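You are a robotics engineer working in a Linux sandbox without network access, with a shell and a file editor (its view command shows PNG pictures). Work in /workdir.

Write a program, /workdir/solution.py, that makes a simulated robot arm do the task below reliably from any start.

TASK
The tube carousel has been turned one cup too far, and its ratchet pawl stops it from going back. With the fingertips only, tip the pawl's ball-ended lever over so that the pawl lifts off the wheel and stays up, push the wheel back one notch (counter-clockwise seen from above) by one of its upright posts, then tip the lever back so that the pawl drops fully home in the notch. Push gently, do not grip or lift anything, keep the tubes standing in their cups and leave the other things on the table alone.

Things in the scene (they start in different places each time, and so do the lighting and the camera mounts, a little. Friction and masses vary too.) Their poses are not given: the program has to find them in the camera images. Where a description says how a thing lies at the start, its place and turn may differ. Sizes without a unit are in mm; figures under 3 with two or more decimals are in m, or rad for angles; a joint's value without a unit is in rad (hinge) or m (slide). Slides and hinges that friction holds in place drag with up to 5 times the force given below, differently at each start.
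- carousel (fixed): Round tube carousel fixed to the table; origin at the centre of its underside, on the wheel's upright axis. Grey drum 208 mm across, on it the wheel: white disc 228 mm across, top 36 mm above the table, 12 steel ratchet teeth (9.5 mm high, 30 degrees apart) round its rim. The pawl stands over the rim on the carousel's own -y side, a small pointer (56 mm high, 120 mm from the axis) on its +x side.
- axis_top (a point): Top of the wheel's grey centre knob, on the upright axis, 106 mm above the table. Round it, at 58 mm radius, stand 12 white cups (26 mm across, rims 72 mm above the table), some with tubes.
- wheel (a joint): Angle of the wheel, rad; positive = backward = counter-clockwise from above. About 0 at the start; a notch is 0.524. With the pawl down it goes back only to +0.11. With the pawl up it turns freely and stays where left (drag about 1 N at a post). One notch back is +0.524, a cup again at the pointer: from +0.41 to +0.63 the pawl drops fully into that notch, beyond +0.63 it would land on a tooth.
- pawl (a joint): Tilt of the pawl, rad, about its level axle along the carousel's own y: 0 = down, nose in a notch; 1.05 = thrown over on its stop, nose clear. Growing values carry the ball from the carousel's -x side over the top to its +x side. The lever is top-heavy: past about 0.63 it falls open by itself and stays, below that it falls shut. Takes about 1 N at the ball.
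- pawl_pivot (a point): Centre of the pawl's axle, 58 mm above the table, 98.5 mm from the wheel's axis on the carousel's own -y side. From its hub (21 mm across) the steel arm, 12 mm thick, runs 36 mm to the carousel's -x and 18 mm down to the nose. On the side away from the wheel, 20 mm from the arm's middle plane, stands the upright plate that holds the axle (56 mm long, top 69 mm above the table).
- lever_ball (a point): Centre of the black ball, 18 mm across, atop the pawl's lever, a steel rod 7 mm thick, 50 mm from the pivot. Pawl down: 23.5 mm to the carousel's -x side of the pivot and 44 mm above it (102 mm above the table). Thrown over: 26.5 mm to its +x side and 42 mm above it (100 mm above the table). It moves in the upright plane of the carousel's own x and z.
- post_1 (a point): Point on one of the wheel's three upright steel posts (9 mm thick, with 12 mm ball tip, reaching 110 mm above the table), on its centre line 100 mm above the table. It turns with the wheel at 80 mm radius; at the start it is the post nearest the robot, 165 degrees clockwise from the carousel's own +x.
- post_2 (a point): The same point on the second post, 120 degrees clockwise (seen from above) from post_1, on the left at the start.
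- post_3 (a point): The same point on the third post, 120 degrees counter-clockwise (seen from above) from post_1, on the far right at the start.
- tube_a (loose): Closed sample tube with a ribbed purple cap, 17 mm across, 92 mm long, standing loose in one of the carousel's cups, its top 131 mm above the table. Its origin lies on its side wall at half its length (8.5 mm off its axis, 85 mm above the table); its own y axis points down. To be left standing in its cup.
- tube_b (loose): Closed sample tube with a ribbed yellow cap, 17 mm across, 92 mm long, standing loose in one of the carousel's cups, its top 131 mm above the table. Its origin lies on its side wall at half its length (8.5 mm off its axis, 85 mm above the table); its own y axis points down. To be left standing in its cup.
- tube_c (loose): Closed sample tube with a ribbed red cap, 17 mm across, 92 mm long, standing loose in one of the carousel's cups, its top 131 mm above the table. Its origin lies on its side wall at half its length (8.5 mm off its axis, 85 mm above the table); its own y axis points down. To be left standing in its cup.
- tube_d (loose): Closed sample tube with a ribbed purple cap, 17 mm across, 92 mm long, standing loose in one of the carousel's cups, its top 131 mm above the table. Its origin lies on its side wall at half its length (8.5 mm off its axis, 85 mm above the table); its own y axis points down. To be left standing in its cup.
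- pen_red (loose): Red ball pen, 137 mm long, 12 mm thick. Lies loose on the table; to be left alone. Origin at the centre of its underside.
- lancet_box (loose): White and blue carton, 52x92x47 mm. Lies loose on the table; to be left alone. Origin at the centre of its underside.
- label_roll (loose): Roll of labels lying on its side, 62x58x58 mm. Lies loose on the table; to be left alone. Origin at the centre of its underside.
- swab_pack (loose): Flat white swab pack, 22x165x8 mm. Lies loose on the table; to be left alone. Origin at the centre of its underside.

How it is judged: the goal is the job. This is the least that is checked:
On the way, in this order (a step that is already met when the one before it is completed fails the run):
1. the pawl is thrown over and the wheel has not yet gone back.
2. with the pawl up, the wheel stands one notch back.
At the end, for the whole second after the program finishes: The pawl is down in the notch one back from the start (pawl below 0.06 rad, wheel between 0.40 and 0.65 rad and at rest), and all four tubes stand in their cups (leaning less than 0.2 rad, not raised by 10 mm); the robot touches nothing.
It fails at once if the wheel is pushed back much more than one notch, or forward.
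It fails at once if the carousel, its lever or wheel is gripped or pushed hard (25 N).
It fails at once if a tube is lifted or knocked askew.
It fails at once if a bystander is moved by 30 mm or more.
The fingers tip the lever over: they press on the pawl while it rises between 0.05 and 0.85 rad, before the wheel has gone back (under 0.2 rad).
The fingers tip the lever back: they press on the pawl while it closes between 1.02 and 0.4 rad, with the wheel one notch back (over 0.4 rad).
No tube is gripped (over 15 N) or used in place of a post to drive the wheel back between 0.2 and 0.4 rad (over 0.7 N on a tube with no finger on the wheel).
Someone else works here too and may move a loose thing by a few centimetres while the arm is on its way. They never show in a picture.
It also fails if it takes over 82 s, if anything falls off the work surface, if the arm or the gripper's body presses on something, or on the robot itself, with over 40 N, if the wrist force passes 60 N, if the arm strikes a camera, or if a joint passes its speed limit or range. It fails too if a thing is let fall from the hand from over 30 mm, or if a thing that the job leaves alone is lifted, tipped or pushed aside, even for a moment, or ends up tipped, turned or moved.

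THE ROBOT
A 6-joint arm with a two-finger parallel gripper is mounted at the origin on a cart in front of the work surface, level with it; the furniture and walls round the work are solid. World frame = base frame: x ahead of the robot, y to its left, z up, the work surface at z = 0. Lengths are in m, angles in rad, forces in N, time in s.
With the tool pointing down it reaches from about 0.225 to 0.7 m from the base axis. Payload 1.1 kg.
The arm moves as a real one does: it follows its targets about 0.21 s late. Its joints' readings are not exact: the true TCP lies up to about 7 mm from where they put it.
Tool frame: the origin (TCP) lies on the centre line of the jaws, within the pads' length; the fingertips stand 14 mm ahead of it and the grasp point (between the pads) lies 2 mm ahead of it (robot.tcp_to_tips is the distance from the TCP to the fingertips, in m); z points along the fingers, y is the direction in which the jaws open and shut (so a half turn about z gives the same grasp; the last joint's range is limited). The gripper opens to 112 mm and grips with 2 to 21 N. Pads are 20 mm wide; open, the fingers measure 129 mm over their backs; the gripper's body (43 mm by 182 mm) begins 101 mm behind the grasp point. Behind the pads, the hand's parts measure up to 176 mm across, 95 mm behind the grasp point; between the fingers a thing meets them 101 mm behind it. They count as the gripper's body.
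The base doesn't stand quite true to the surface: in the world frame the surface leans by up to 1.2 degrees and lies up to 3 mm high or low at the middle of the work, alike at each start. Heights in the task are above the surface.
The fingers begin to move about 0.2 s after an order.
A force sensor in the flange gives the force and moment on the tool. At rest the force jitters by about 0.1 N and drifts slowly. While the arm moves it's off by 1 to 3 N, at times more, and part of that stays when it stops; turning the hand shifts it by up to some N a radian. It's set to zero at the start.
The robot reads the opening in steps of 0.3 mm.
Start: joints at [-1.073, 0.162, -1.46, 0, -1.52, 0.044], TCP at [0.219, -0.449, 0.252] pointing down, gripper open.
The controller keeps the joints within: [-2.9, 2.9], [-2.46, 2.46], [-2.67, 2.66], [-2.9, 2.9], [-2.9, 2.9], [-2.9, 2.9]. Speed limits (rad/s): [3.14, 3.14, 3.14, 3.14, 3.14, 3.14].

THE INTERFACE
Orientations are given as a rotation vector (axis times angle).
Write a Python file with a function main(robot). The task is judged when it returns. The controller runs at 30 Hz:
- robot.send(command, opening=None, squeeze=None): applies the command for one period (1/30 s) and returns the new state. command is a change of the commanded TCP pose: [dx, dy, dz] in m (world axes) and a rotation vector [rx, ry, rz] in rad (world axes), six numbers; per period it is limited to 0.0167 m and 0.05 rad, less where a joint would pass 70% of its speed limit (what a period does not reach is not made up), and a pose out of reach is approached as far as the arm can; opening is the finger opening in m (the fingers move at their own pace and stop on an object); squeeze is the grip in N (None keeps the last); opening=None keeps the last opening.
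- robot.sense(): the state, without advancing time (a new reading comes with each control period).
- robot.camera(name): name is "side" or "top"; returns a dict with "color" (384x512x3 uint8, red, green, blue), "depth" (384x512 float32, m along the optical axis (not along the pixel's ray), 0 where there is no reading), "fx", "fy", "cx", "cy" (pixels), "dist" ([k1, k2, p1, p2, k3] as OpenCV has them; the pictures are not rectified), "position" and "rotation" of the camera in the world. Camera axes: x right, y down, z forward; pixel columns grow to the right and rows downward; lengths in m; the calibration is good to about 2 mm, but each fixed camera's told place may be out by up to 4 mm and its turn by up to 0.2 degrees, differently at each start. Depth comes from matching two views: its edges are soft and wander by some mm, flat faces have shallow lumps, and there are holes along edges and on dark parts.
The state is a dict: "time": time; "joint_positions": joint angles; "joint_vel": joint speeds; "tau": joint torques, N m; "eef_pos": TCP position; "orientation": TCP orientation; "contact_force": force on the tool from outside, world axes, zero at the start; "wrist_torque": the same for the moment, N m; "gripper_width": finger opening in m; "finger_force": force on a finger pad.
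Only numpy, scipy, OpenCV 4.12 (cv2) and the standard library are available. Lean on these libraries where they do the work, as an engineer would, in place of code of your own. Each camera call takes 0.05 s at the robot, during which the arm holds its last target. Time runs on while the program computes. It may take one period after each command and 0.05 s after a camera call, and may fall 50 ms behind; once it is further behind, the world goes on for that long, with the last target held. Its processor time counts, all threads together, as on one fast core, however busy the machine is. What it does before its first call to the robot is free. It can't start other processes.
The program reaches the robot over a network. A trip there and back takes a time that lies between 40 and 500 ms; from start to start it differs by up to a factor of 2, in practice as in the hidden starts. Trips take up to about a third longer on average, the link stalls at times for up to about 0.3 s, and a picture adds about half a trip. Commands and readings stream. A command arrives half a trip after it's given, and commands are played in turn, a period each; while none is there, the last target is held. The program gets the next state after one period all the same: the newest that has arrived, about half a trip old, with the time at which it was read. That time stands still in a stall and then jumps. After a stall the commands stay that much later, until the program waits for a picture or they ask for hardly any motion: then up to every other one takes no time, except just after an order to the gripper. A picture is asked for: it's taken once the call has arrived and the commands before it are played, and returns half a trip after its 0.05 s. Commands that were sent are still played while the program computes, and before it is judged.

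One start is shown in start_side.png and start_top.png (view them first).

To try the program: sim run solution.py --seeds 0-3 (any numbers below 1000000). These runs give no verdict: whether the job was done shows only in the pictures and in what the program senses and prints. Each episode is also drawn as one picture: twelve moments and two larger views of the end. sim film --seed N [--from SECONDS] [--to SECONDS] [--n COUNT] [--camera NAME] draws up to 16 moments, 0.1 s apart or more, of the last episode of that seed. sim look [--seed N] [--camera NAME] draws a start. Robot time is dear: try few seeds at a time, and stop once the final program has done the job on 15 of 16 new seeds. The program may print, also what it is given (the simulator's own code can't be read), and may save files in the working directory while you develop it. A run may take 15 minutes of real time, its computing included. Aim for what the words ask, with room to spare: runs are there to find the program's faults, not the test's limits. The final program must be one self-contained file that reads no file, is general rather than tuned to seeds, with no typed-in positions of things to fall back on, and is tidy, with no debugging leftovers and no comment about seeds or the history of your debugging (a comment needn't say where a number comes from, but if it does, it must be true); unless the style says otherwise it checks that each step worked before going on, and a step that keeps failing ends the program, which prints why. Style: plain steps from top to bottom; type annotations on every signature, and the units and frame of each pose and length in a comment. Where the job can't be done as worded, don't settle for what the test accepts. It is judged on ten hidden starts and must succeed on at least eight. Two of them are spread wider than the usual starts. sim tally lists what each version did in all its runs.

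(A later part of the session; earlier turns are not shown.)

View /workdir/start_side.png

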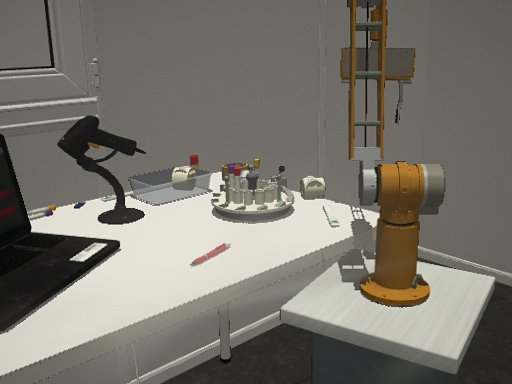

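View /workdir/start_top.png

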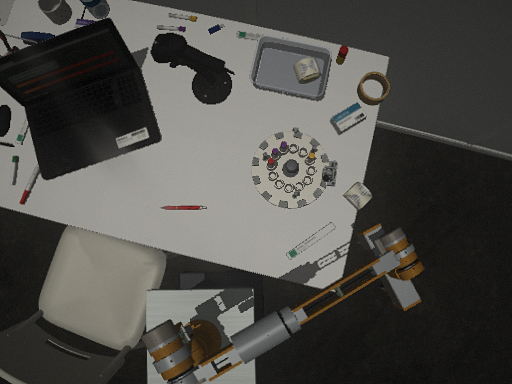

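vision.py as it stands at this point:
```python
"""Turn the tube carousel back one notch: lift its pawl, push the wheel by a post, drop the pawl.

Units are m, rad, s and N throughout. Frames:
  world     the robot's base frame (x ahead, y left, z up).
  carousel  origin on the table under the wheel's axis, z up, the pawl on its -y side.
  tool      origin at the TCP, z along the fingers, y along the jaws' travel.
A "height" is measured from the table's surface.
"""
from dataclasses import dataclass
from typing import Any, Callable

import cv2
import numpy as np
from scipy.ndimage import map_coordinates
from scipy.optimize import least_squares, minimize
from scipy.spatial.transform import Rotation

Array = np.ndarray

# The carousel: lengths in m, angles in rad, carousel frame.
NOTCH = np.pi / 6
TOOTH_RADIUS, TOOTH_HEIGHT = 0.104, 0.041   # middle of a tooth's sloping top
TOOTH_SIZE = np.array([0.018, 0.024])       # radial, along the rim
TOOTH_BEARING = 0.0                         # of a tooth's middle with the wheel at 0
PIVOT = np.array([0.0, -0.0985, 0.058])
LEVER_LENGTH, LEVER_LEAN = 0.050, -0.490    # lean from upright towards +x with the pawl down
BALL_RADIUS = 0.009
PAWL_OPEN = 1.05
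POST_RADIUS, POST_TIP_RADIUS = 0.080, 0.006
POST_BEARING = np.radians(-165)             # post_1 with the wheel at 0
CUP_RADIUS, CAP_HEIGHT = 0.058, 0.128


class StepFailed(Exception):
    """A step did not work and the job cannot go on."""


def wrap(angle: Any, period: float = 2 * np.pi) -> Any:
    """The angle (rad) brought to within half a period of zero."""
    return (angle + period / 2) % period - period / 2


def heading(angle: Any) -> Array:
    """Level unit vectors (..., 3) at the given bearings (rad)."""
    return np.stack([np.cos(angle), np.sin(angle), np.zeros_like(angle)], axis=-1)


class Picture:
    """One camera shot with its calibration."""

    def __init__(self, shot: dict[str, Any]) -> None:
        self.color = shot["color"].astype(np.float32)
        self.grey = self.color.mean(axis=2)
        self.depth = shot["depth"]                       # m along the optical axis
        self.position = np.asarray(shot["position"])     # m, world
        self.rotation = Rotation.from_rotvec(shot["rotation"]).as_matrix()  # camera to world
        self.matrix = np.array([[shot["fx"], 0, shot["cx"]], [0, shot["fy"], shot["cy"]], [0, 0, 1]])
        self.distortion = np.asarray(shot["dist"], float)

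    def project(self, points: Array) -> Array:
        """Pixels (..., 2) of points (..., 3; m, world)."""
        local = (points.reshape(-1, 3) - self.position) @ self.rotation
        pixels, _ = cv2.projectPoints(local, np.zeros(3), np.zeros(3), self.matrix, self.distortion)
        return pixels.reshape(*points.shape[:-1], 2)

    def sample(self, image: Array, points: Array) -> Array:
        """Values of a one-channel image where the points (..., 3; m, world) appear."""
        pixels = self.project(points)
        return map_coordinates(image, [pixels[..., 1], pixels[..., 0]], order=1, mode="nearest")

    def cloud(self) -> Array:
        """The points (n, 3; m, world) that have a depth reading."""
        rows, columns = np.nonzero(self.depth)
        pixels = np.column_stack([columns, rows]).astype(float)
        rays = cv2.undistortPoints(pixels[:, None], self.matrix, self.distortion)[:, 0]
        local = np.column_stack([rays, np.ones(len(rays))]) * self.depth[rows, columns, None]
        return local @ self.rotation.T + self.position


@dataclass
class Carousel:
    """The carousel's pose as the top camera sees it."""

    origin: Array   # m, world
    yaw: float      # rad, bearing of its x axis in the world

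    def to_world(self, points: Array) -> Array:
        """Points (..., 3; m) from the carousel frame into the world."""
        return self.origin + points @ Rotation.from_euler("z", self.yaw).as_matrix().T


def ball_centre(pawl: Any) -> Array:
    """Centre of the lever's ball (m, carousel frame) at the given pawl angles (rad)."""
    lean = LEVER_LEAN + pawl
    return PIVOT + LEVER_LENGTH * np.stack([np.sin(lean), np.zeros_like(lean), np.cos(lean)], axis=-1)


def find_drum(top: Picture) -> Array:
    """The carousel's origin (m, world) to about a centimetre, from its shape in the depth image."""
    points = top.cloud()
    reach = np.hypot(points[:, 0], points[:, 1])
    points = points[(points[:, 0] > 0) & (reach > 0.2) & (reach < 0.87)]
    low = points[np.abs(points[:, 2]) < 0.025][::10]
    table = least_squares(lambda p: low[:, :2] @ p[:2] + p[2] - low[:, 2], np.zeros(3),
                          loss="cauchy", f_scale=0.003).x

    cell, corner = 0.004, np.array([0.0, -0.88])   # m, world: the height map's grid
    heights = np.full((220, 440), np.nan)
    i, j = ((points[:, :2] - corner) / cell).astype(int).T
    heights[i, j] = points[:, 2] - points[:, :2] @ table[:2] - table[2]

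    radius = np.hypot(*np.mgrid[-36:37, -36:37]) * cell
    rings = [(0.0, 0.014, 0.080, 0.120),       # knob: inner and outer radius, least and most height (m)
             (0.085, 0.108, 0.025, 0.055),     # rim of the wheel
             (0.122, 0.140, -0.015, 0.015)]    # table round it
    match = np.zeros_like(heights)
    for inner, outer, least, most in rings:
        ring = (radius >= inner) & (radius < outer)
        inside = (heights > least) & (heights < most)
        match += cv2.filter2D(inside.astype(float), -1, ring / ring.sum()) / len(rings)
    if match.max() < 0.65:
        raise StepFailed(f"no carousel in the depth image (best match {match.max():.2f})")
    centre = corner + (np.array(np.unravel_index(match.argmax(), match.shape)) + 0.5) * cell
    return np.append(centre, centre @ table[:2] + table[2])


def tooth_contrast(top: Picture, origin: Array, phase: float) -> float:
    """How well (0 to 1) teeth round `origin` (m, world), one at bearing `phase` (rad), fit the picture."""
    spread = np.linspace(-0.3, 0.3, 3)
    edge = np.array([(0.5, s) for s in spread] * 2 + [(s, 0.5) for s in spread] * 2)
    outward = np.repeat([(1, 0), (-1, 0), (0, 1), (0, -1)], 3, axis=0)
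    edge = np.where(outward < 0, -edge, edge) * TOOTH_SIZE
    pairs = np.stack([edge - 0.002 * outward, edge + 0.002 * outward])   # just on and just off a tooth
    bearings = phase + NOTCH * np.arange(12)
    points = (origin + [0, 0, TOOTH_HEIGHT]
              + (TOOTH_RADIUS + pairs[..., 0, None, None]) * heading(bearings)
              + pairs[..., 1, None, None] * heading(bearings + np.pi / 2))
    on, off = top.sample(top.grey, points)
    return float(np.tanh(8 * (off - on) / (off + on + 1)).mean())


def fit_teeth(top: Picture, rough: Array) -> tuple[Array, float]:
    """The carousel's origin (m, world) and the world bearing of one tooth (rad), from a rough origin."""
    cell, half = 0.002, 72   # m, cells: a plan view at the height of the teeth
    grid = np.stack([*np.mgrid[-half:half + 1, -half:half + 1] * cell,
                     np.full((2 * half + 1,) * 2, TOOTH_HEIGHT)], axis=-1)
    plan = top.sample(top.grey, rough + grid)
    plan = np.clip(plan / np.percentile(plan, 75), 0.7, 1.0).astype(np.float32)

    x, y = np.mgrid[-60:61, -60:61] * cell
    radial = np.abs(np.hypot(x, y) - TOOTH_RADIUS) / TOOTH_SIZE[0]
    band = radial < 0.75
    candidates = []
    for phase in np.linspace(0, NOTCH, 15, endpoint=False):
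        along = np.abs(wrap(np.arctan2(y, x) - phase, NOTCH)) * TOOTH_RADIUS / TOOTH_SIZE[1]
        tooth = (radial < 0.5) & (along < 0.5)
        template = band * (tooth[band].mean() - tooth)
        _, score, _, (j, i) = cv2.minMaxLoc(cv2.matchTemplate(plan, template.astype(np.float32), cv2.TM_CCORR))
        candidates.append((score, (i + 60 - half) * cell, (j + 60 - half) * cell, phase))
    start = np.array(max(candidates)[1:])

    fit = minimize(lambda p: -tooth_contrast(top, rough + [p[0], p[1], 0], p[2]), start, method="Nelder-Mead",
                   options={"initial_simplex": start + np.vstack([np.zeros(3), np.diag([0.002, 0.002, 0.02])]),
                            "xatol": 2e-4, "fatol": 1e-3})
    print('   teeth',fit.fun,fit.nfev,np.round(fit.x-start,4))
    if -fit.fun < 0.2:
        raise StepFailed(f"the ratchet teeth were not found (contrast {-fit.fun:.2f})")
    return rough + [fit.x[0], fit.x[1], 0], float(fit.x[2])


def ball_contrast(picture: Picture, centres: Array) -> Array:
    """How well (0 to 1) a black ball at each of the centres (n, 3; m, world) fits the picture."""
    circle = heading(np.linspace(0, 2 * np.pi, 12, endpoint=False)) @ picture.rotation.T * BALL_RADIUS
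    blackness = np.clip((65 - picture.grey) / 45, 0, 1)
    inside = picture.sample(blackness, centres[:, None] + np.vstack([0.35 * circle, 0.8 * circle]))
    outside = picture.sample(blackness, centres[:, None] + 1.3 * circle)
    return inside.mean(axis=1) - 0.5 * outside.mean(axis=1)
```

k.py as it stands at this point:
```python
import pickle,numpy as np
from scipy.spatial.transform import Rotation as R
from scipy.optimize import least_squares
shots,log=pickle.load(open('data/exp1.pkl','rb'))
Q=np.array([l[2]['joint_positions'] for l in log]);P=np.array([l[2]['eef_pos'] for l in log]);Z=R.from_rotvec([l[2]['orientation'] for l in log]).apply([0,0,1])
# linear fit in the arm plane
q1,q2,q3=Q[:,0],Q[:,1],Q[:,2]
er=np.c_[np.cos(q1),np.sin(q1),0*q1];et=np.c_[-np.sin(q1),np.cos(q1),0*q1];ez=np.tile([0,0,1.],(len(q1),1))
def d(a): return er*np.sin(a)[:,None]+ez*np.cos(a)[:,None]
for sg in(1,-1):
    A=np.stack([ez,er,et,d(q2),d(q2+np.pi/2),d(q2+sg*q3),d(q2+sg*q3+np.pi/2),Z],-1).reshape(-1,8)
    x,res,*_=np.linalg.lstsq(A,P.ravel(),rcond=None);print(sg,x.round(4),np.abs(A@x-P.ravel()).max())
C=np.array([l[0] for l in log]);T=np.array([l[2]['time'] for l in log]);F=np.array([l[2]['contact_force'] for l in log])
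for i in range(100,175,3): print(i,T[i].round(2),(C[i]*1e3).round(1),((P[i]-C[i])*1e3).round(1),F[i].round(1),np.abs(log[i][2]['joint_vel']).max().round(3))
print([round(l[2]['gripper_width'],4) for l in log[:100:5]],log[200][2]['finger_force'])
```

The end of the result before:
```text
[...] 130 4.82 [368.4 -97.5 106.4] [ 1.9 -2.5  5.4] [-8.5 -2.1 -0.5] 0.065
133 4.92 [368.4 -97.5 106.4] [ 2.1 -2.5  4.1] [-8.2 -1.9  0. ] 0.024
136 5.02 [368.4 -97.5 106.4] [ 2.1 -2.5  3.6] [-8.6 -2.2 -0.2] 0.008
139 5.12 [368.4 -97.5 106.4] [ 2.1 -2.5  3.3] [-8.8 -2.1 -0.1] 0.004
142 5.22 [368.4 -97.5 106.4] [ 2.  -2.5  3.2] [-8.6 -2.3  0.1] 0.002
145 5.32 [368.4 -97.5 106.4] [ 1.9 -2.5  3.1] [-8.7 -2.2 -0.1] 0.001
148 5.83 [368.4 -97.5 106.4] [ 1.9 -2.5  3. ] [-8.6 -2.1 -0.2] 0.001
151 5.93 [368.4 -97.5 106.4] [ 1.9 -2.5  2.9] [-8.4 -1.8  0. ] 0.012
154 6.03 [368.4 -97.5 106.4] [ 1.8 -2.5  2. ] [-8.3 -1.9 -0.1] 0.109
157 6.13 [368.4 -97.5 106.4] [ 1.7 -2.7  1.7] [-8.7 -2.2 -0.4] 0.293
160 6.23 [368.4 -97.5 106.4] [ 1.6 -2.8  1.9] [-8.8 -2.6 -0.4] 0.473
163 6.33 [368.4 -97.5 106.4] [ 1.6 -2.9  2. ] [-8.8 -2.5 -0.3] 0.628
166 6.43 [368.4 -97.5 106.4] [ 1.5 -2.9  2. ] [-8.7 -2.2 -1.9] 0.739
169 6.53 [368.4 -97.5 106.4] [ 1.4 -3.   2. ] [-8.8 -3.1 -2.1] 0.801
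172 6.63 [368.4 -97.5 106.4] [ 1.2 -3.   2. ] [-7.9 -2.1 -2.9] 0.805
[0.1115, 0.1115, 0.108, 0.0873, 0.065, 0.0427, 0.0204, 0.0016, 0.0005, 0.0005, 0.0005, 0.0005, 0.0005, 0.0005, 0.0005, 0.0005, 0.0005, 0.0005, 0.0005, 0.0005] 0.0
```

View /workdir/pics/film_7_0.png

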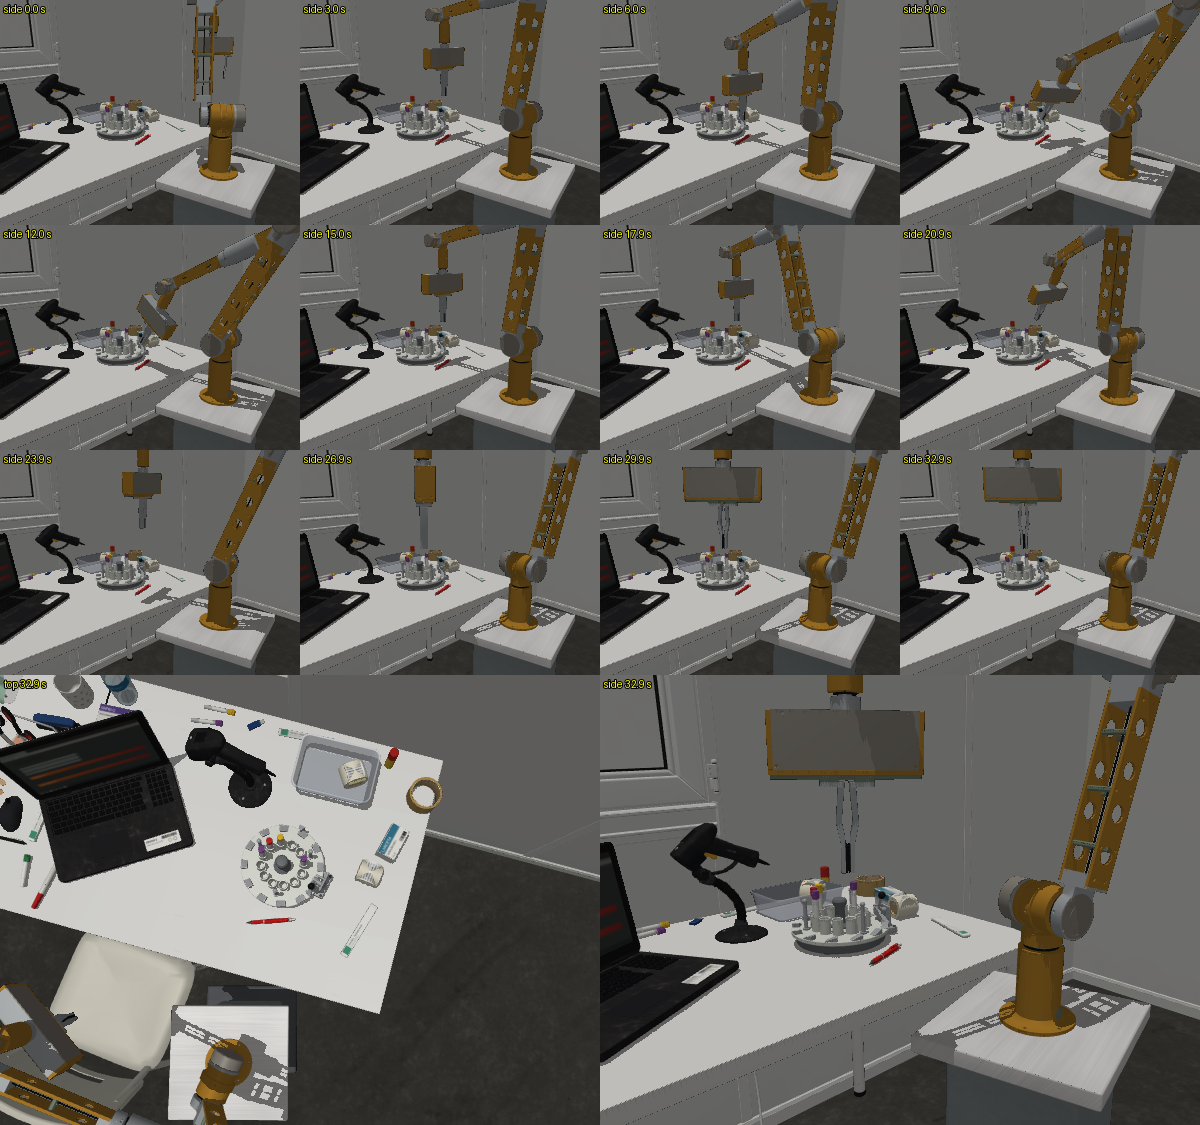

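```bash
cd /workdir; cat > solution.py <<'E'
"""Turn the tube carousel back one notch: lift its pawl, push the wheel by a post, drop the pawl.

All three pushes are made with the back of the shut fingers, and each is checked in the top camera.

Units are m, rad, s and N throughout. Frames:
  world     the robot's base frame: x ahead, y left, z up.
  carousel  origin on the table under the wheel's axis, z up, the pawl on its -y side.
  tool      origin at the TCP, z along the fingers, y along the jaws' travel.
"""
from dataclasses import dataclass
from typing import Any, Callable

import cv2
import numpy as np
from scipy.ndimage import map_coordinates
from scipy.optimize import least_squares, minimize
from scipy.spatial.transform import Rotation, Slerp

Array = np.ndarray
UP = np.array([0.0, 0.0, 1.0])

# The carousel (m and rad, carousel frame).
NOTCH = np.pi / 6
TOOTH_RADIUS, TOOTH_HEIGHT = 0.104, 0.041     # middle of a tooth's sloping top
TOOTH_SIZE = np.array([0.018, 0.024])         # across and along the rim
TOOTH_BEARING = np.radians(-6.4)              # of a tooth's middle, wheel at 0
PIVOT = np.array([0.0, -0.0985, 0.058])
LEVER_LENGTH, LEVER_LEAN = 0.050, -0.490      # lean from upright towards +x, pawl down
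BALL_RADIUS = 0.009
POST_CIRCLE, POST_BEARING = 0.080, np.radians(-165)   # post_1, wheel at 0
POST_TIP_RADIUS, POST_TIP_HEIGHT = 0.006, 0.104
CUP_CIRCLE, CAP_HEIGHT, TUBE_COUNT = 0.058, 0.128, 4

# The shut hand (m, tool frame).
FINGER_BACK = 0.0085                          # |y| of a finger's back
PAD_EDGE, PAD_THICKNESS = 0.010, 0.0028       # |x| of the pads' edges; each pad's size in y
PAD_START, PAD_END = -0.024, 0.014            # z
HAND_LENGTH = 0.30                            # from the wrist to the TCP

# Motion.
RATE = 30                                     # Hz
TRAVEL_SPEED, LIFT_SPEED, PUSH_SPEED = 0.25, 0.07, 0.018   # mean speeds, m/s
TURN_SPEED = 0.85                             # mean, rad/s
HOVER_HEIGHT = 0.175                          # m, TCP above the table: the fingertips clear the tubes
STAND_OFF = 0.012                             # m between finger and thing on the way down
BACK_OFF = 0.006                              # m, the same on the way up
UPRIGHT_REACH = 0.71                          # m from the base axis; further out the hand leans
FORCE_LIMIT = 12.0                            # N of change that breaks off a push
SHOW_POINT = np.array([-0.09, -0.08, HOVER_HEIGHT])   # m, carousel frame: where the cameras see the pads
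SHOW_LEAN = 0.6                               # rad: brings the pads out from under the hand's body

# Where the pushes end and what counts as done (rad).
PAWL_THROW_TO, PAWL_RETURN_TO = 0.85, 0.35    # well past the balance point, well short of the stops
PAWL_UP, PAWL_HOME = 0.9, 0.06
WHEEL_SHORT, WHEEL_OVER = NOTCH - 0.06, NOTCH + 0.10
ATTEMPTS = 3


class StepFailed(Exception):
    """A step did not work and the job cannot go on."""


# ---------------------------------------------------------------- geometry

def wrap(angle: Array | float, period: float) -> Array | float:
    """The angle (rad) brought to within half a period (rad) of zero."""
    return (angle + period / 2) % period - period / 2


def heading(angle: Array | float) -> Array:
    """Level unit vectors (..., 3) at the given bearings (rad)."""
    return np.stack([np.cos(angle), np.sin(angle), np.zeros_like(angle)], axis=-1)


def bearing(vector: Array) -> float:
    """The direction (rad) of a vector seen from above."""
    return float(np.arctan2(vector[1], vector[0]))


def ball_centre(pawl: Array | float) -> Array:
    """Centres of the lever's ball (..., 3; m, carousel frame) at the given pawl angles (rad)."""
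    lean = LEVER_LEAN + pawl
    return PIVOT + LEVER_LENGTH * np.stack([np.sin(lean), np.zeros_like(lean), np.cos(lean)], axis=-1)


def hand_orientation(yaw: float, point: Array, lean: float) -> Rotation:
    """Tool to world: fingers down and tool x at bearing `yaw` (rad), give or take the half turn that
    keeps the last joint mid-range at `point` (m, world); the tips then lean outward by `lean` (rad)."""
    outward = bearing(point)
    upright = Rotation.from_euler("xz", [np.pi, outward + wrap(yaw - outward, np.pi)])
    return Rotation.from_rotvec(lean * heading(outward - np.pi / 2)) * upright


@dataclass
class Carousel:
    """The carousel's pose as the top camera sees it."""

    origin: Array   # m, world
    yaw: float      # rad, world bearing of its x axis

    def to_world(self, points: Array) -> Array:
        """Points (..., 3; m) from the carousel frame into the world."""
        return self.origin + points @ Rotation.from_euler("z", self.yaw).as_matrix().T


# ---------------------------------------------------------------- seeing

class Picture:
    """One camera shot with its calibration."""

    def __init__(self, shot: dict[str, Any]) -> None:
        color = shot["color"].astype(np.float32)
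        self.grey = color.mean(axis=2)
        self.black = np.clip((60 - self.grey) / 40, 0, 1)
        self.vivid = np.clip((np.ptp(color, axis=2) / (color.max(axis=2) + 20) - 0.25) / 0.15, 0, 1)
        self.depth = shot["depth"]                       # m along the optical axis
        self.position = np.asarray(shot["position"])     # m, world
        self.rotation = Rotation.from_rotvec(shot["rotation"]).as_matrix()   # camera to world
        self.matrix = np.array([[shot["fx"], 0, shot["cx"]], [0, shot["fy"], shot["cy"]], [0, 0, 1]])
        self.distortion = np.asarray(shot["dist"], float)

    def sample(self, image: Array, points: Array) -> Array:
        """Values of a one-channel image where the points (..., 3; m, world) appear."""
        local = (points.reshape(-1, 3) - self.position) @ self.rotation
        pixels, _ = cv2.projectPoints(local, np.zeros(3), np.zeros(3), self.matrix, self.distortion)
        values = map_coordinates(image, pixels[:, 0, ::-1].T, order=1, mode="nearest")
        return values.reshape(points.shape[:-1])

    def cloud(self) -> Array:
        """The points (n, 3; m, world) that have a depth reading."""
        rows, columns = np.nonzero(self.depth)
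        pixels = np.column_stack([columns, rows]).astype(float)
        rays = cv2.undistortPoints(pixels[:, None], self.matrix, self.distortion)[:, 0]
        local = np.column_stack([rays, np.ones(len(rays))]) * self.depth[rows, columns, None]
        return local @ self.rotation.T + self.position

    def across(self, point: Array) -> Array:
        """Two unit vectors (2, 3; world) square to each other and to the line of sight to `point` (m, world)."""
        return np.linalg.svd((point - self.position)[None])[2][1:]


def peak(values: Array, scores: Array) -> Array:
    """The middle of the best-scoring values: steadier than the single best one where the top is flat."""
    return np.average(values, axis=0, weights=np.clip(scores - 0.9 * scores.max(), 0, None))


def find_drum(top: Picture) -> Array:
    """The carousel's origin (m, world), to about a centimetre, from its shape in the depth image."""
    points = top.cloud()
    reach = np.hypot(points[:, 0], points[:, 1])
    points = points[(points[:, 0] > 0) & (reach > 0.2) & (reach < 0.95)]
    low = points[np.abs(points[:, 2]) < 0.025][::10]
    table = least_squares(lambda p: low[:, :2] @ p[:2] + p[2] - low[:, 2], np.zeros(3),
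                          loss="cauchy", f_scale=0.003).x   # z = table @ (x, y, 1)

    cell, corner = 0.004, np.array([0.0, -0.96])   # m, world: grid of the map of heights above the table
    heights = np.full((240, 480), np.nan)
    i, j = ((points[:, :2] - corner) / cell).astype(int).T
    heights[i, j] = points[:, 2] - points[:, :2] @ table[:2] - table[2]

    radius = np.hypot(*np.mgrid[-36:37, -36:37]) * cell
    rings = [(0.0, 0.014, 0.080, 0.120),       # knob: inner and outer radius, least and most height (m)
             (0.085, 0.108, 0.025, 0.055),     # rim of the wheel
             (0.122, 0.140, -0.015, 0.015)]    # table round it
    match = np.zeros_like(heights)
    for inner, outer, least, most in rings:
        ring = (radius >= inner) & (radius < outer)
        inside = (heights > least) & (heights < most)
        match += cv2.filter2D(inside.astype(float), -1, ring / ring.sum()) / len(rings)
    if match.max() < 0.6:
        raise StepFailed(f"no carousel in the depth image (best match {match.max():.2f})")
    centre = corner + (np.array(np.unravel_index(match.argmax(), match.shape)) + 0.5) * cell
    return np.append(centre, centre @ table[:2] + table[2])


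def tooth_contrast(top: Picture, origin: Array, phase: float) -> float:
    """How well (up to 1) teeth round `origin` (m, world), one at world bearing `phase` (rad), fit the picture."""
    normals = np.repeat([(1, 0), (-1, 0), (0, 1), (0, -1)], 3, axis=0)
    edges = (0.5 * normals + np.tile([-0.3, 0, 0.3], 4)[:, None] * normals[:, ::-1]) * TOOTH_SIZE
    pairs = np.stack([edges - 0.002 * normals, edges + 0.002 * normals])   # m: just on and just off a tooth
    bearings = phase + NOTCH * np.arange(12)
    points = (origin + TOOTH_HEIGHT * UP
              + (TOOTH_RADIUS + pairs[..., 0, None, None]) * heading(bearings)
              + pairs[..., 1, None, None] * heading(bearings + np.pi / 2))
    on, off = top.sample(top.grey, points)
    return float(np.tanh(8 * (off - on) / (off + on + 1)).mean())


def centre_on_teeth(top: Picture, rough: Array) -> Array:
    """The carousel's origin (m, world), refined from a rough one on the ring of ratchet teeth."""
    cell, ring_cells, search_cells = 0.002, 60, 12   # a plan view at the height of the teeth, cell in m
    half = ring_cells + search_cells
    x, y = np.mgrid[-half:half + 1, -half:half + 1] * cell
    plan = top.sample(top.grey, rough + np.stack([x, y, np.full_like(x, TOOTH_HEIGHT)], axis=-1))
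    plan = np.clip(plan / np.percentile(plan, 75), 0.7, 1.0).astype(np.float32)

    x, y = np.mgrid[-ring_cells:ring_cells + 1, -ring_cells:ring_cells + 1] * cell
    across = np.abs(np.hypot(x, y) - TOOTH_RADIUS) / TOOTH_SIZE[0]
    rim = across < 0.75
    candidates = []
    for phase in np.linspace(0, NOTCH, 15, endpoint=False):
        along = np.abs(wrap(np.arctan2(y, x) - phase, NOTCH)) * TOOTH_RADIUS / TOOTH_SIZE[1]
        teeth = (across < 0.5) & (along < 0.5)
        template = (rim * (teeth[rim].mean() - teeth)).astype(np.float32)
        _, score, _, (j, i) = cv2.minMaxLoc(cv2.matchTemplate(plan, template, cv2.TM_CCORR))
        candidates.append((score, (i - search_cells) * cell, (j - search_cells) * cell, phase))

    start = np.array(max(candidates)[1:])   # shift in x and y (m, world), phase (rad)
    simplex = start + np.vstack([np.zeros(3), np.diag([0.002, 0.002, 0.02])])
    fit = minimize(lambda p: -tooth_contrast(top, rough + [p[0], p[1], 0], p[2]), start, method="Nelder-Mead",
                   options={"initial_simplex": simplex, "xatol": 2e-4, "fatol": 1e-3})
    if -fit.fun < 0.2:
        raise StepFailed(f"the ratchet teeth were not found (contrast {-fit.fun:.2f})")
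    return rough + [fit.x[0], fit.x[1], 0]


def ball_contrast(picture: Picture, centres: Array) -> Array:
    """How well (up to 1) the black ball fits the picture at each of the centres (n, 3; m, world)."""
    circle = heading(np.linspace(0, 2 * np.pi, 12, endpoint=False)) @ picture.rotation.T * BALL_RADIUS
    on = picture.sample(picture.black, centres[:, None] + np.vstack([0.35 * circle, 0.8 * circle]))
    off = picture.sample(picture.black, centres[:, None] + 1.3 * circle)
    return on.mean(axis=1) - 0.7 * off.mean(axis=1)


def pad_contrast(picture: Picture, tcps: Array, orientation: Rotation) -> Array:
    """How well (up to 1) the black stripe of the shut pads fits the picture for each TCP (n, 3; m, world)."""
    x = PAD_EDGE * np.sign(orientation.apply([1, 0, 0]) @ (picture.position - tcps[0]))

    def blackness(ys: list[float], zs: Array | list[float]) -> Array:
        """Mean over points (m, tool frame) on the side of the fingers that faces the camera."""
        points = orientation.apply([(x, y, z) for y in ys for z in zs])
        return picture.sample(picture.black, tcps[:, None] + points).mean(axis=1)

    length = np.linspace(PAD_START + 0.002, PAD_END - 0.002, 9)
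    middle = [-PAD_THICKNESS / 2, PAD_THICKNESS / 2]
    sides = blackness(middle, length) - blackness([-2 * PAD_THICKNESS, 2 * PAD_THICKNESS], length)
    ends = blackness(middle, length[[0, -1]]) - blackness(middle, [PAD_START - 0.002, PAD_END + 0.002])
    return 0.6 * sides + 0.4 * ends


def sighting(picture: Picture, expected: Array, contrast: Callable[[Array], Array], name: str) -> Array:
    """How far (m, world, square to the line of sight) a thing appears from where it is `expected` (m, world)."""
    shifts = 0.001 * np.mgrid[-20:21, -20:21].reshape(2, -1).T @ picture.across(expected)
    scores = contrast(expected + shifts)
    if scores.max() < 0.3:
        raise StepFailed(f"{name} not seen (contrast {scores.max():.2f})")
    return peak(shifts, scores)


def find_carousel(top: Picture) -> Carousel:
    """The carousel's pose: its axis from the wheel, its turn from the ball of the lowered pawl."""
    origin = centre_on_teeth(top, find_drum(top))
    yaws = np.radians(np.arange(-180, 180, 0.25))
    scores = ball_contrast(top, origin + Rotation.from_euler("z", yaws).apply(ball_centre(0.0)))
    if scores.max() < 0.4:
        raise StepFailed(f"the lever's ball was not found (contrast {scores.max():.2f})")
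    return Carousel(origin, bearing(peak(heading(yaws), scores)))


def read_pawl(top: Picture, carousel: Carousel) -> float:
    """The pawl's angle (rad)."""
    angles = np.arange(-0.2, 1.3, 0.005)
    scores = ball_contrast(top, carousel.to_world(ball_centre(angles)))
    if scores.max() < 0.4:
        raise StepFailed(f"lost sight of the lever's ball (contrast {scores.max():.2f})")
    return float(peak(angles, scores))


def read_teeth(top: Picture, carousel: Carousel) -> float:
    """The wheel's angle (rad) from the nearest notch."""
    angles = np.linspace(-NOTCH / 2, NOTCH / 2, 100, endpoint=False)
    scores = np.array([tooth_contrast(top, carousel.origin, carousel.yaw + TOOTH_BEARING + a) for a in angles])
    if scores.max() < 0.2:
        raise StepFailed(f"lost sight of the ratchet teeth (contrast {scores.max():.2f})")
    return bearing(peak(heading(12 * angles), scores)) / 12


def read_caps(top: Picture, carousel: Carousel, wheel: float) -> Array:
    """For each of the 12 cups, with the wheel at `wheel` (rad): is a tube's coloured cap upright above it?"""
    cups = CUP_CIRCLE * heading(wheel + NOTCH * np.arange(12)) + CAP_HEIGHT * UP
    patch = 0.003 * np.mgrid[-2:3, -2:3, 0:1].reshape(3, -1).T
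    return top.sample(top.vivid, carousel.to_world(cups[:, None] + patch)).mean(axis=1) > 0.25


def read_wheel(top: Picture, carousel: Carousel, filled_cups: Array) -> float:
    """The wheel's angle (rad): the teeth give it within a notch, the pattern of tubes tells which notch."""
    within = read_teeth(top, carousel)
    caps = read_caps(top, carousel, within)
    if caps.sum() != TUBE_COUNT:
        raise StepFailed(f"{caps.sum()} tubes seen standing in the cups, not {TUBE_COUNT}")
    notches = max([1, 0, 2, -1], key=lambda n: (np.roll(filled_cups, n) & caps).sum())
    return within + notches * NOTCH


# ---------------------------------------------------------------- moving

class Arm:
    """Smooth TCP moves with the fingers shut; keeps count of the commanded pose."""

    def __init__(self, robot: Any) -> None:
        self.robot = robot
        self.state = robot.sense()
        self.position = np.array(self.state["eef_pos"])                       # m, world
        self.orientation = Rotation.from_rotvec(self.state["orientation"])    # tool to world
        self.park_pose = self.position, self.orientation                      # out of the cameras' way

    def step(self, position: Array, orientation: Rotation) -> None:
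        """Command a TCP pose (m, world) for one period."""
        turn = (orientation * self.orientation.inv()).as_rotvec()
        self.state = self.robot.send(np.concatenate([position - self.position, turn]), opening=0.0, squeeze=5.0)
        self.position, self.orientation = position, orientation

    def move(self, path: Array, speed: float, orientation: Rotation | None = None,
             free_force: Array | None = None, dwell: float = 0.0) -> bool:
        """Move the TCP through the point or points `path` (m, world) at a mean `speed` (m/s), then `dwell` (s).

        Given `free_force`, the force read out of contact (N, world), breaks off and returns False
        if the hand meets hard resistance.
        """
        points = np.vstack([self.position, path])
        lengths = np.append(0, np.cumsum(np.linalg.norm(np.diff(points, axis=0), axis=1)))
        ends = Rotation.concatenate([self.orientation, self.orientation if orientation is None else orientation])
        duration = max(lengths[-1] / speed, (ends[1] * ends[0].inv()).magnitude() / TURN_SPEED, 0.3)
        clock = np.minimum(np.arange(1, (duration + dwell) * RATE + 2) / (duration * RATE), 1)
        progress = clock ** 2 * (3 - 2 * clock)
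        positions = np.column_stack([np.interp(progress * lengths[-1], lengths, axis) for axis in points.T])
        for position, turned in zip(positions, Slerp([0, 1], ends)(np.minimum(progress, 1))):
            self.step(position, turned)
            if free_force is not None and np.linalg.norm(self.state["contact_force"] - free_force) > FORCE_LIMIT:
                return False
        return True

    def travel(self, position: Array, orientation: Rotation) -> None:
        """Go to a free TCP pose (m, world), wait until the arm rests there and count on from its readings."""
        self.move(position, TRAVEL_SPEED, orientation, dwell=0.3)
        still = 0
        for _ in range(3 * RATE):
            self.step(self.position, self.orientation)
            read = Rotation.from_rotvec(self.state["orientation"])
            arrived = (np.linalg.norm(self.state["eef_pos"] - position) < 0.012
                       and (read * orientation.inv()).magnitude() < 0.04)
            still = still + 1 if arrived and np.abs(self.state["joint_vel"]).max() < 0.02 else 0
            if still == 6:
                self.position, self.orientation = np.array(self.state["eef_pos"]), read
                return
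        raise StepFailed(f"the arm did not come to rest at {np.round(position, 3)}")

    def park_and_look(self) -> Picture:
        """Return to the start pose and take a picture from above."""
        self.move(self.park_pose[0], TRAVEL_SPEED, self.park_pose[1])
        return Picture(self.robot.camera("top"))


def measure_hand_error(arm: Arm, carousel: Carousel, top: Picture, side: Picture) -> Array:
    """Where the TCP is less where its readings put it (m, world), relative to the carousel as found.

    Each camera sees both the ball (in `top` and `side`) and the pads, so its own error drops out.
    """
    ball, point = carousel.to_world(ball_centre(0.0)), carousel.to_world(SHOW_POINT)
    views = [("top", top, hand_orientation(bearing(point), point, SHOW_LEAN)),
             ("side", side, hand_orientation(bearing(side.position - point), point, 0.0))]
    axes, shifts = [], []
    for name, first, orientation in views:
        arm.travel(point, orientation)
        picture = Picture(arm.robot.camera(name))
        ball_shift = sighting(first, ball, lambda at: ball_contrast(first, at), f"ball ({name} camera)")
        pad_shift = sighting(picture, arm.position, lambda at: pad_contrast(picture, at, arm.orientation),
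                             f"finger pads ({name} camera)")
        axes.append(picture.across(arm.position))
        shifts.append(axes[-1] @ (pad_shift - ball_shift))
    axes, shifts = np.vstack(axes), np.concatenate(shifts)
    error = np.linalg.lstsq(axes, shifts)[0]
    misfit = np.linalg.norm(axes @ error - shifts)
    if misfit > 0.006:
        raise StepFailed(f"the cameras disagree about the fingertips by {1000 * misfit:.0f} mm")
    return error


def push(arm: Arm, carousel: Carousel, hand_error: Array, centres: Array, radius: float, towards: float) -> None:
    """Push a ball of `radius` (m) through `centres` (n, 3; m, carousel frame) with a finger's back.

    The finger faces the bearing `towards` (rad, carousel frame), and comes and goes from above.
    """
    forward = heading(carousel.yaw + towards)
    path = carousel.to_world(centres) - (radius + FINGER_BACK) * forward + 0.002 * UP - hand_error   # m, world
    start = path[0] - STAND_OFF * forward
    hover_z = carousel.origin[2] + HOVER_HEIGHT - hand_error[2]
    reach = np.linalg.norm(np.vstack([start, path])[:, :2], axis=1).max()
    lean = max(reach - UPRIGHT_REACH, 0) / HAND_LENGTH
    orientation = hand_orientation(bearing(forward) + np.pi / 2, start, lean)

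    arm.travel(np.append(start[:2], hover_z), orientation)
    free_force = np.array(arm.state["contact_force"])
    done = (arm.move(start + STAND_OFF * 2 * UP, LIFT_SPEED, orientation, free_force)
            and arm.move(start, 2 * PUSH_SPEED, orientation, free_force, dwell=0.2)
            and arm.move(path, PUSH_SPEED, orientation, free_force, dwell=0.5))
    if not done:
        print("push broken off: too much resistance")
        arm.move(arm.state["eef_pos"], TRAVEL_SPEED)
    arm.move(arm.position - BACK_OFF * forward, 2 * PUSH_SPEED)
    arm.move(np.append(arm.position[:2], hover_z), LIFT_SPEED)


# ---------------------------------------------------------------- the job

def throw_pawl(arm: Arm, carousel: Carousel, hand_error: Array) -> Picture:
    """Tip the lever over until the pawl stays up; returns the picture that shows it."""
    pawl = 0.0
    for _ in range(ATTEMPTS):
        push(arm, carousel, hand_error, ball_centre(np.linspace(pawl, PAWL_THROW_TO, 20)), BALL_RADIUS, 0.0)
        top = arm.park_and_look()
        pawl = read_pawl(top, carousel)
        print(f"lever tipped over: pawl at {pawl:.3f} rad")
        if pawl > PAWL_UP:
            return top
    raise StepFailed("the pawl does not stay up")


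def turn_wheel(arm: Arm, carousel: Carousel, hand_error: Array, filled_cups: Array, top: Picture) -> Picture:
    """Push post_1 round until the wheel stands one notch back; returns the picture that shows it."""
    wheel, aim = read_wheel(top, carousel, filled_cups), NOTCH
    for _ in range(ATTEMPTS):
        bearings = POST_BEARING + np.linspace(wheel, aim, 20)
        tips = POST_CIRCLE * heading(bearings) + POST_TIP_HEIGHT * UP
        push(arm, carousel, hand_error, tips, POST_TIP_RADIUS, bearings.mean() + np.pi / 2)
        top = arm.park_and_look()
        wheel = read_wheel(top, carousel, filled_cups)
        print(f"post pushed: wheel at {wheel:.3f} rad")
        if read_pawl(top, carousel) < PAWL_UP:
            raise StepFailed("the pawl fell while the wheel was being turned")
        if wheel > WHEEL_OVER:
            raise StepFailed("the wheel went past the notch")
        if wheel > WHEEL_SHORT:
            return top
        aim = NOTCH + min(aim - wheel, 0.07)   # make up for what the finger fell short
    raise StepFailed("the wheel does not reach the notch")


def drop_pawl(arm: Arm, carousel: Carousel, hand_error: Array, top: Picture) -> Picture:
    """Tip the lever back until the pawl lies home in its notch; returns the picture that shows it."""
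    pawl = read_pawl(top, carousel)
    for _ in range(ATTEMPTS):
        push(arm, carousel, hand_error, ball_centre(np.linspace(pawl, PAWL_RETURN_TO, 20)), BALL_RADIUS, np.pi)
        top = arm.park_and_look()
        pawl = read_pawl(top, carousel)
        print(f"lever tipped back: pawl at {pawl:.3f} rad")
        if pawl < PAWL_HOME:
            return top
        if pawl < PAWL_RETURN_TO:
            raise StepFailed("the pawl fell but is not fully home")
    raise StepFailed("the lever does not tip back")


def main(robot: Any) -> None:
    """Do the job, or stop and print why not."""
    arm = Arm(robot)
    try:
        top, side = Picture(robot.camera("top")), Picture(robot.camera("side"))
        carousel = find_carousel(top)
        wheel = read_teeth(top, carousel)
        filled_cups = read_caps(top, carousel, wheel)
        print(f"carousel at {np.round(carousel.origin, 3)} m, turned {carousel.yaw:.2f} rad; "
              f"wheel at {wheel:.3f} rad; tubes in cups {np.flatnonzero(filled_cups)}")

        hand_error = measure_hand_error(arm, carousel, top, side)
        print(f"hand error {np.round(1000 * hand_error, 1)} mm")

        top = throw_pawl(arm, carousel, hand_error)
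        top = turn_wheel(arm, carousel, hand_error, filled_cups, top)
        top = drop_pawl(arm, carousel, hand_error, top)

        wheel = read_wheel(top, carousel, filled_cups)
        if abs(wheel - NOTCH) > 0.11:
            raise StepFailed(f"the wheel ended at {wheel:.3f} rad, outside the notch")
        print(f"done: pawl home, wheel at {wheel:.3f} rad, all tubes standing")
    except StepFailed as reason:
        print(f"stopped: {reason}")
E
cat > hook.py <<'E'

import pickle as _pk, os as _os, time as _t
_main=main
class _Rec:
    def __init__(s,r): s.r=r; s.shots=[]; s.log=[]
    def sense(s): return s.r.sense()
    def send(s,c,**k):
        st=s.r.send(c,**k); s.log.append((np.array(c),st)); return st
    def camera(s,n):
        p=s.r.camera(n); s.shots.append((n,p,s.log[-1][1] if s.log else None)); return p
def main(robot):
    r=_Rec(robot)
    try: _main(r)
    finally:
        f='data/run_%d_%d.pkl'%(int(abs(r.shots[0][1]['position'][0])*1e6),len(_os.listdir('data')))
        print(f); _pk.dump((r.shots,r.log),open(f,'wb'))
E
cat > off.py <<'E'
from solution import *
import pickle,glob
for f in sorted(glob.glob('data/cap*')):
    d=pickle.load(open(f,'rb')); top,side=Picture(d['top'][0]),Picture(d['side'][0])
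    c=find_carousel(top); w=read_teeth(top,c); b=c.to_world(ball_centre(0.))
    print(c,round(w,3),round(read_pawl(top,c),3),np.flatnonzero(read_caps(top,c,w)),[np.round(1e3*sighting(p,b,lambda a:ball_contrast(p,a),'b'),1) for p in(top,side)])
shots,_=pickle.load(open('data/exp1.pkl','rb'))
for i,n in[(2,'top'),(5,'top'),(1,'side'),(4,'side'),(7,'side')]:
    s=shots[i];p=Picture(s[n]);R=Rotation.from_rotvec(s['state']['orientation']);t=s['state']['eef_pos']
    sh=sighting(p,t,lambda a:pad_contrast(p,a,R),'p');print(n,np.round(sh*1e3,1),pad_contrast(p,(t+sh)[None],R))
E
python3 off.py
```

```text
Carousel(origin=array([ 0.54451024, -0.14746441, -0.00413624]), yaw=0.2691571877596899) -0.005 -0.001 [ 1  2  3 10] [array([ 0. , -0.1,  0. ]), array([-1.4, -2.3,  3.8])]
Carousel(origin=array([ 0.53274963, -0.14098296, -0.00355658]), yaw=-0.45592204975854134) 0.015 0.012 [ 1  2  3 10] [array([1.5, 1.8, 0.1]), array([-0.3,  1.9, -6.5])]
Carousel(origin=array([ 5.92873019e-01, -1.91866583e-01,  1.14352430e-04]), yaw=-0.29741839407041354) 0.023 0.011 [ 1  2  3 10] [array([1.2, 1.9, 0.1]), array([ 4. ,  4.8, -6.3])]
Carousel(origin=array([ 0.51358998, -0.10432175, -0.00531536]), yaw=0.4921350499036285) -0.014 0.016 [ 1  2  3 10] [array([-0.8,  1.6, -0.1]), array([ 1. , -1.2,  5.8])]
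Carousel(origin=array([ 0.5088196 , -0.1133411 , -0.00589281]), yaw=0.014084251439187281) -0.007 0.002 [ 1  2  3 10] [array([0.1, 0.4, 0. ]), array([ 1.5, -0.7,  5.3])]
Carousel(origin=array([ 0.57612747, -0.11837743, -0.00455578]), yaw=-0.2756582891838003) -0.001 0.008 [ 1  2  3 10] [array([0.8, 1.8, 0.1]), array([ 4.4,  3.6, -1. ])]
top [1.5 3.  0.3] [0.6221942]
top [0.5 0.4 0.1] [0.52861804]
side [ 2.7  2.6 -2.2] [0.71770597]
side [ 1.8  2.1 -3.1] [0.6569414]
side [ 2.2  2.  -1. ] [0.9775208]
```

```bash
cd /workdir; cat solution.py hook.py > dev.py; sim run dev.py --seeds 0-1
```

```text
seed 0: ran (41.72 s, 0.1 s of it while the program computed)
  peaks (forces smoothed over 0.04 s; joint_speed as a share of its limit): {'wrist_N': 5.47, 'joint_speed': 0.42}
  printed:
    carousel at [ 0.533 -0.141 -0.004] m, turned -0.46 rad; wheel at 0.015 rad; tubes in cups [ 1  2  3 10]
    hand error [-0.4  1.9  5.5] mm
    lever tipped over: pawl at 1.065 rad
    post pushed: wheel at 0.593 rad
    lever tipped back: pawl at 0.012 rad
    done: pawl home, wheel at 0.593 rad, all tubes standing
    data/run_297823_8.pkl
seed 1: ran (39.29 s, 0.11 s of it while the program computed)
  peaks (forces smoothed over 0.04 s; joint_speed as a share of its limit): {'wrist_N': 3.82, 'joint_speed': 0.37}
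  printed:
    carousel at [ 0.545 -0.147 -0.004] m, turned 0.27 rad; wheel at -0.005 rad; tubes in cups [ 1  2  3 10]
    hand error [-4.2  8.9  4.9] mm
    lever tipped over: pawl at 1.019 rad
    post pushed: wheel at 0.610 rad
    lever tipped back: pawl at 0.195 rad
    stopped: the pawl fell but is not fully home
    data/run_300043_7.pkl
seed 0 drawn, picture: /workdir/pics/film_9_0.png
seed 1 drawn, picture: /workdir/pics/film_9_1.png
2 run
```

```bash
cd /workdir; cat > v4.py <<'E'
import sys,pickle
from solution import *
def px(p,P):
    l=(np.reshape(P,(-1,3))-p.position)@p.rotation
    return cv2.projectPoints(l,np.zeros(3),np.zeros(3),p.matrix,p.distortion)[0][:,0]
def crop(s,P,h,marks=()):
    p=Picture(s); u,v=np.round(px(p,P)[0]).astype(int); k=280/(2*h)
    im=cv2.resize(s['color'][v-h:v+h,u-h:u+h,::-1],None,fx=k,fy=k,interpolation=cv2.INTER_NEAREST)
    for M,col in marks:
        for q in px(p,M): cv2.circle(im,tuple(np.round((q-[u-h,v-h]+.5)*k).astype(int)),1,col,-1)
    return im
rows=[]
for f in sys.argv[1:]:
    shots,log=pickle.load(open(f,'rb')); top,side=Picture(shots[0][1]),Picture(shots[1][1])
    c=find_carousel(top); b=c.to_world(ball_centre(0.)); t=[]
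    for first,(n,s,st) in zip((top,side),shots[2:4]):
        p=Picture(s);R=Rotation.from_rotvec(st['orientation']);tp=st['eef_pos']
        sh=sighting(p,tp,lambda a:pad_contrast(p,a,R),'p'); bs=sighting(first,b,lambda a:ball_contrast(first,a),'b')
        x=PAD_EDGE*np.sign(R.apply([1,0,0])@(p.position-tp))
        Q=R.apply([(x,y,z) for y in(-.0028,.0028) for z in (PAD_START,PAD_END)])
        print(n,'pad',np.round(sh*1e3,1),pad_contrast(p,(tp+sh)[None],R).round(2),'ball',np.round(bs*1e3,1),ball_contrast(first,(b+bs)[None]).round(2))
        t.append(crop(s,tp,20,[(tp+Q,(0,0,255)),(tp+sh+Q,(0,255,0))]))
    t.append(crop(shots[1][1],b,20,[(b,(0,0,255)),(b+bs,(0,255,0))]))
    for n,s,st in shots[4:7]: t.append(crop(s,c.origin+.05*UP,56))
    t+=[t[0]*0]*(6-len(t))
    rows.append(np.hstack(t))
cv2.imwrite('a.png',np.vstack(rows))
E
python3 v4.py data/run_297823_8.pkl data/run_300043_7.pkl; sim film --seed 1 --from 20 --to 28 --n 16
```

View /workdir/a.png

View /workdir/pics/film_9_1.png

```text
top pad [0.1 2.7 0. ] [0.58] ball [1.5 1.8 0.1] [0.94]
side pad [ 2.7  2.2 -1.5] [0.76] ball [-0.3  1.9 -6.5] [0.91]
top pad [-4.8  7.6 -1.1] [0.54] ball [ 0.  -0.1  0. ] [0.85]
side pad [ 1.5 -0.7  6.6] [0.74] ball [-1.4 -2.3  3.8] [0.9]
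picture: /workdir/pics/part_0_1.png
```

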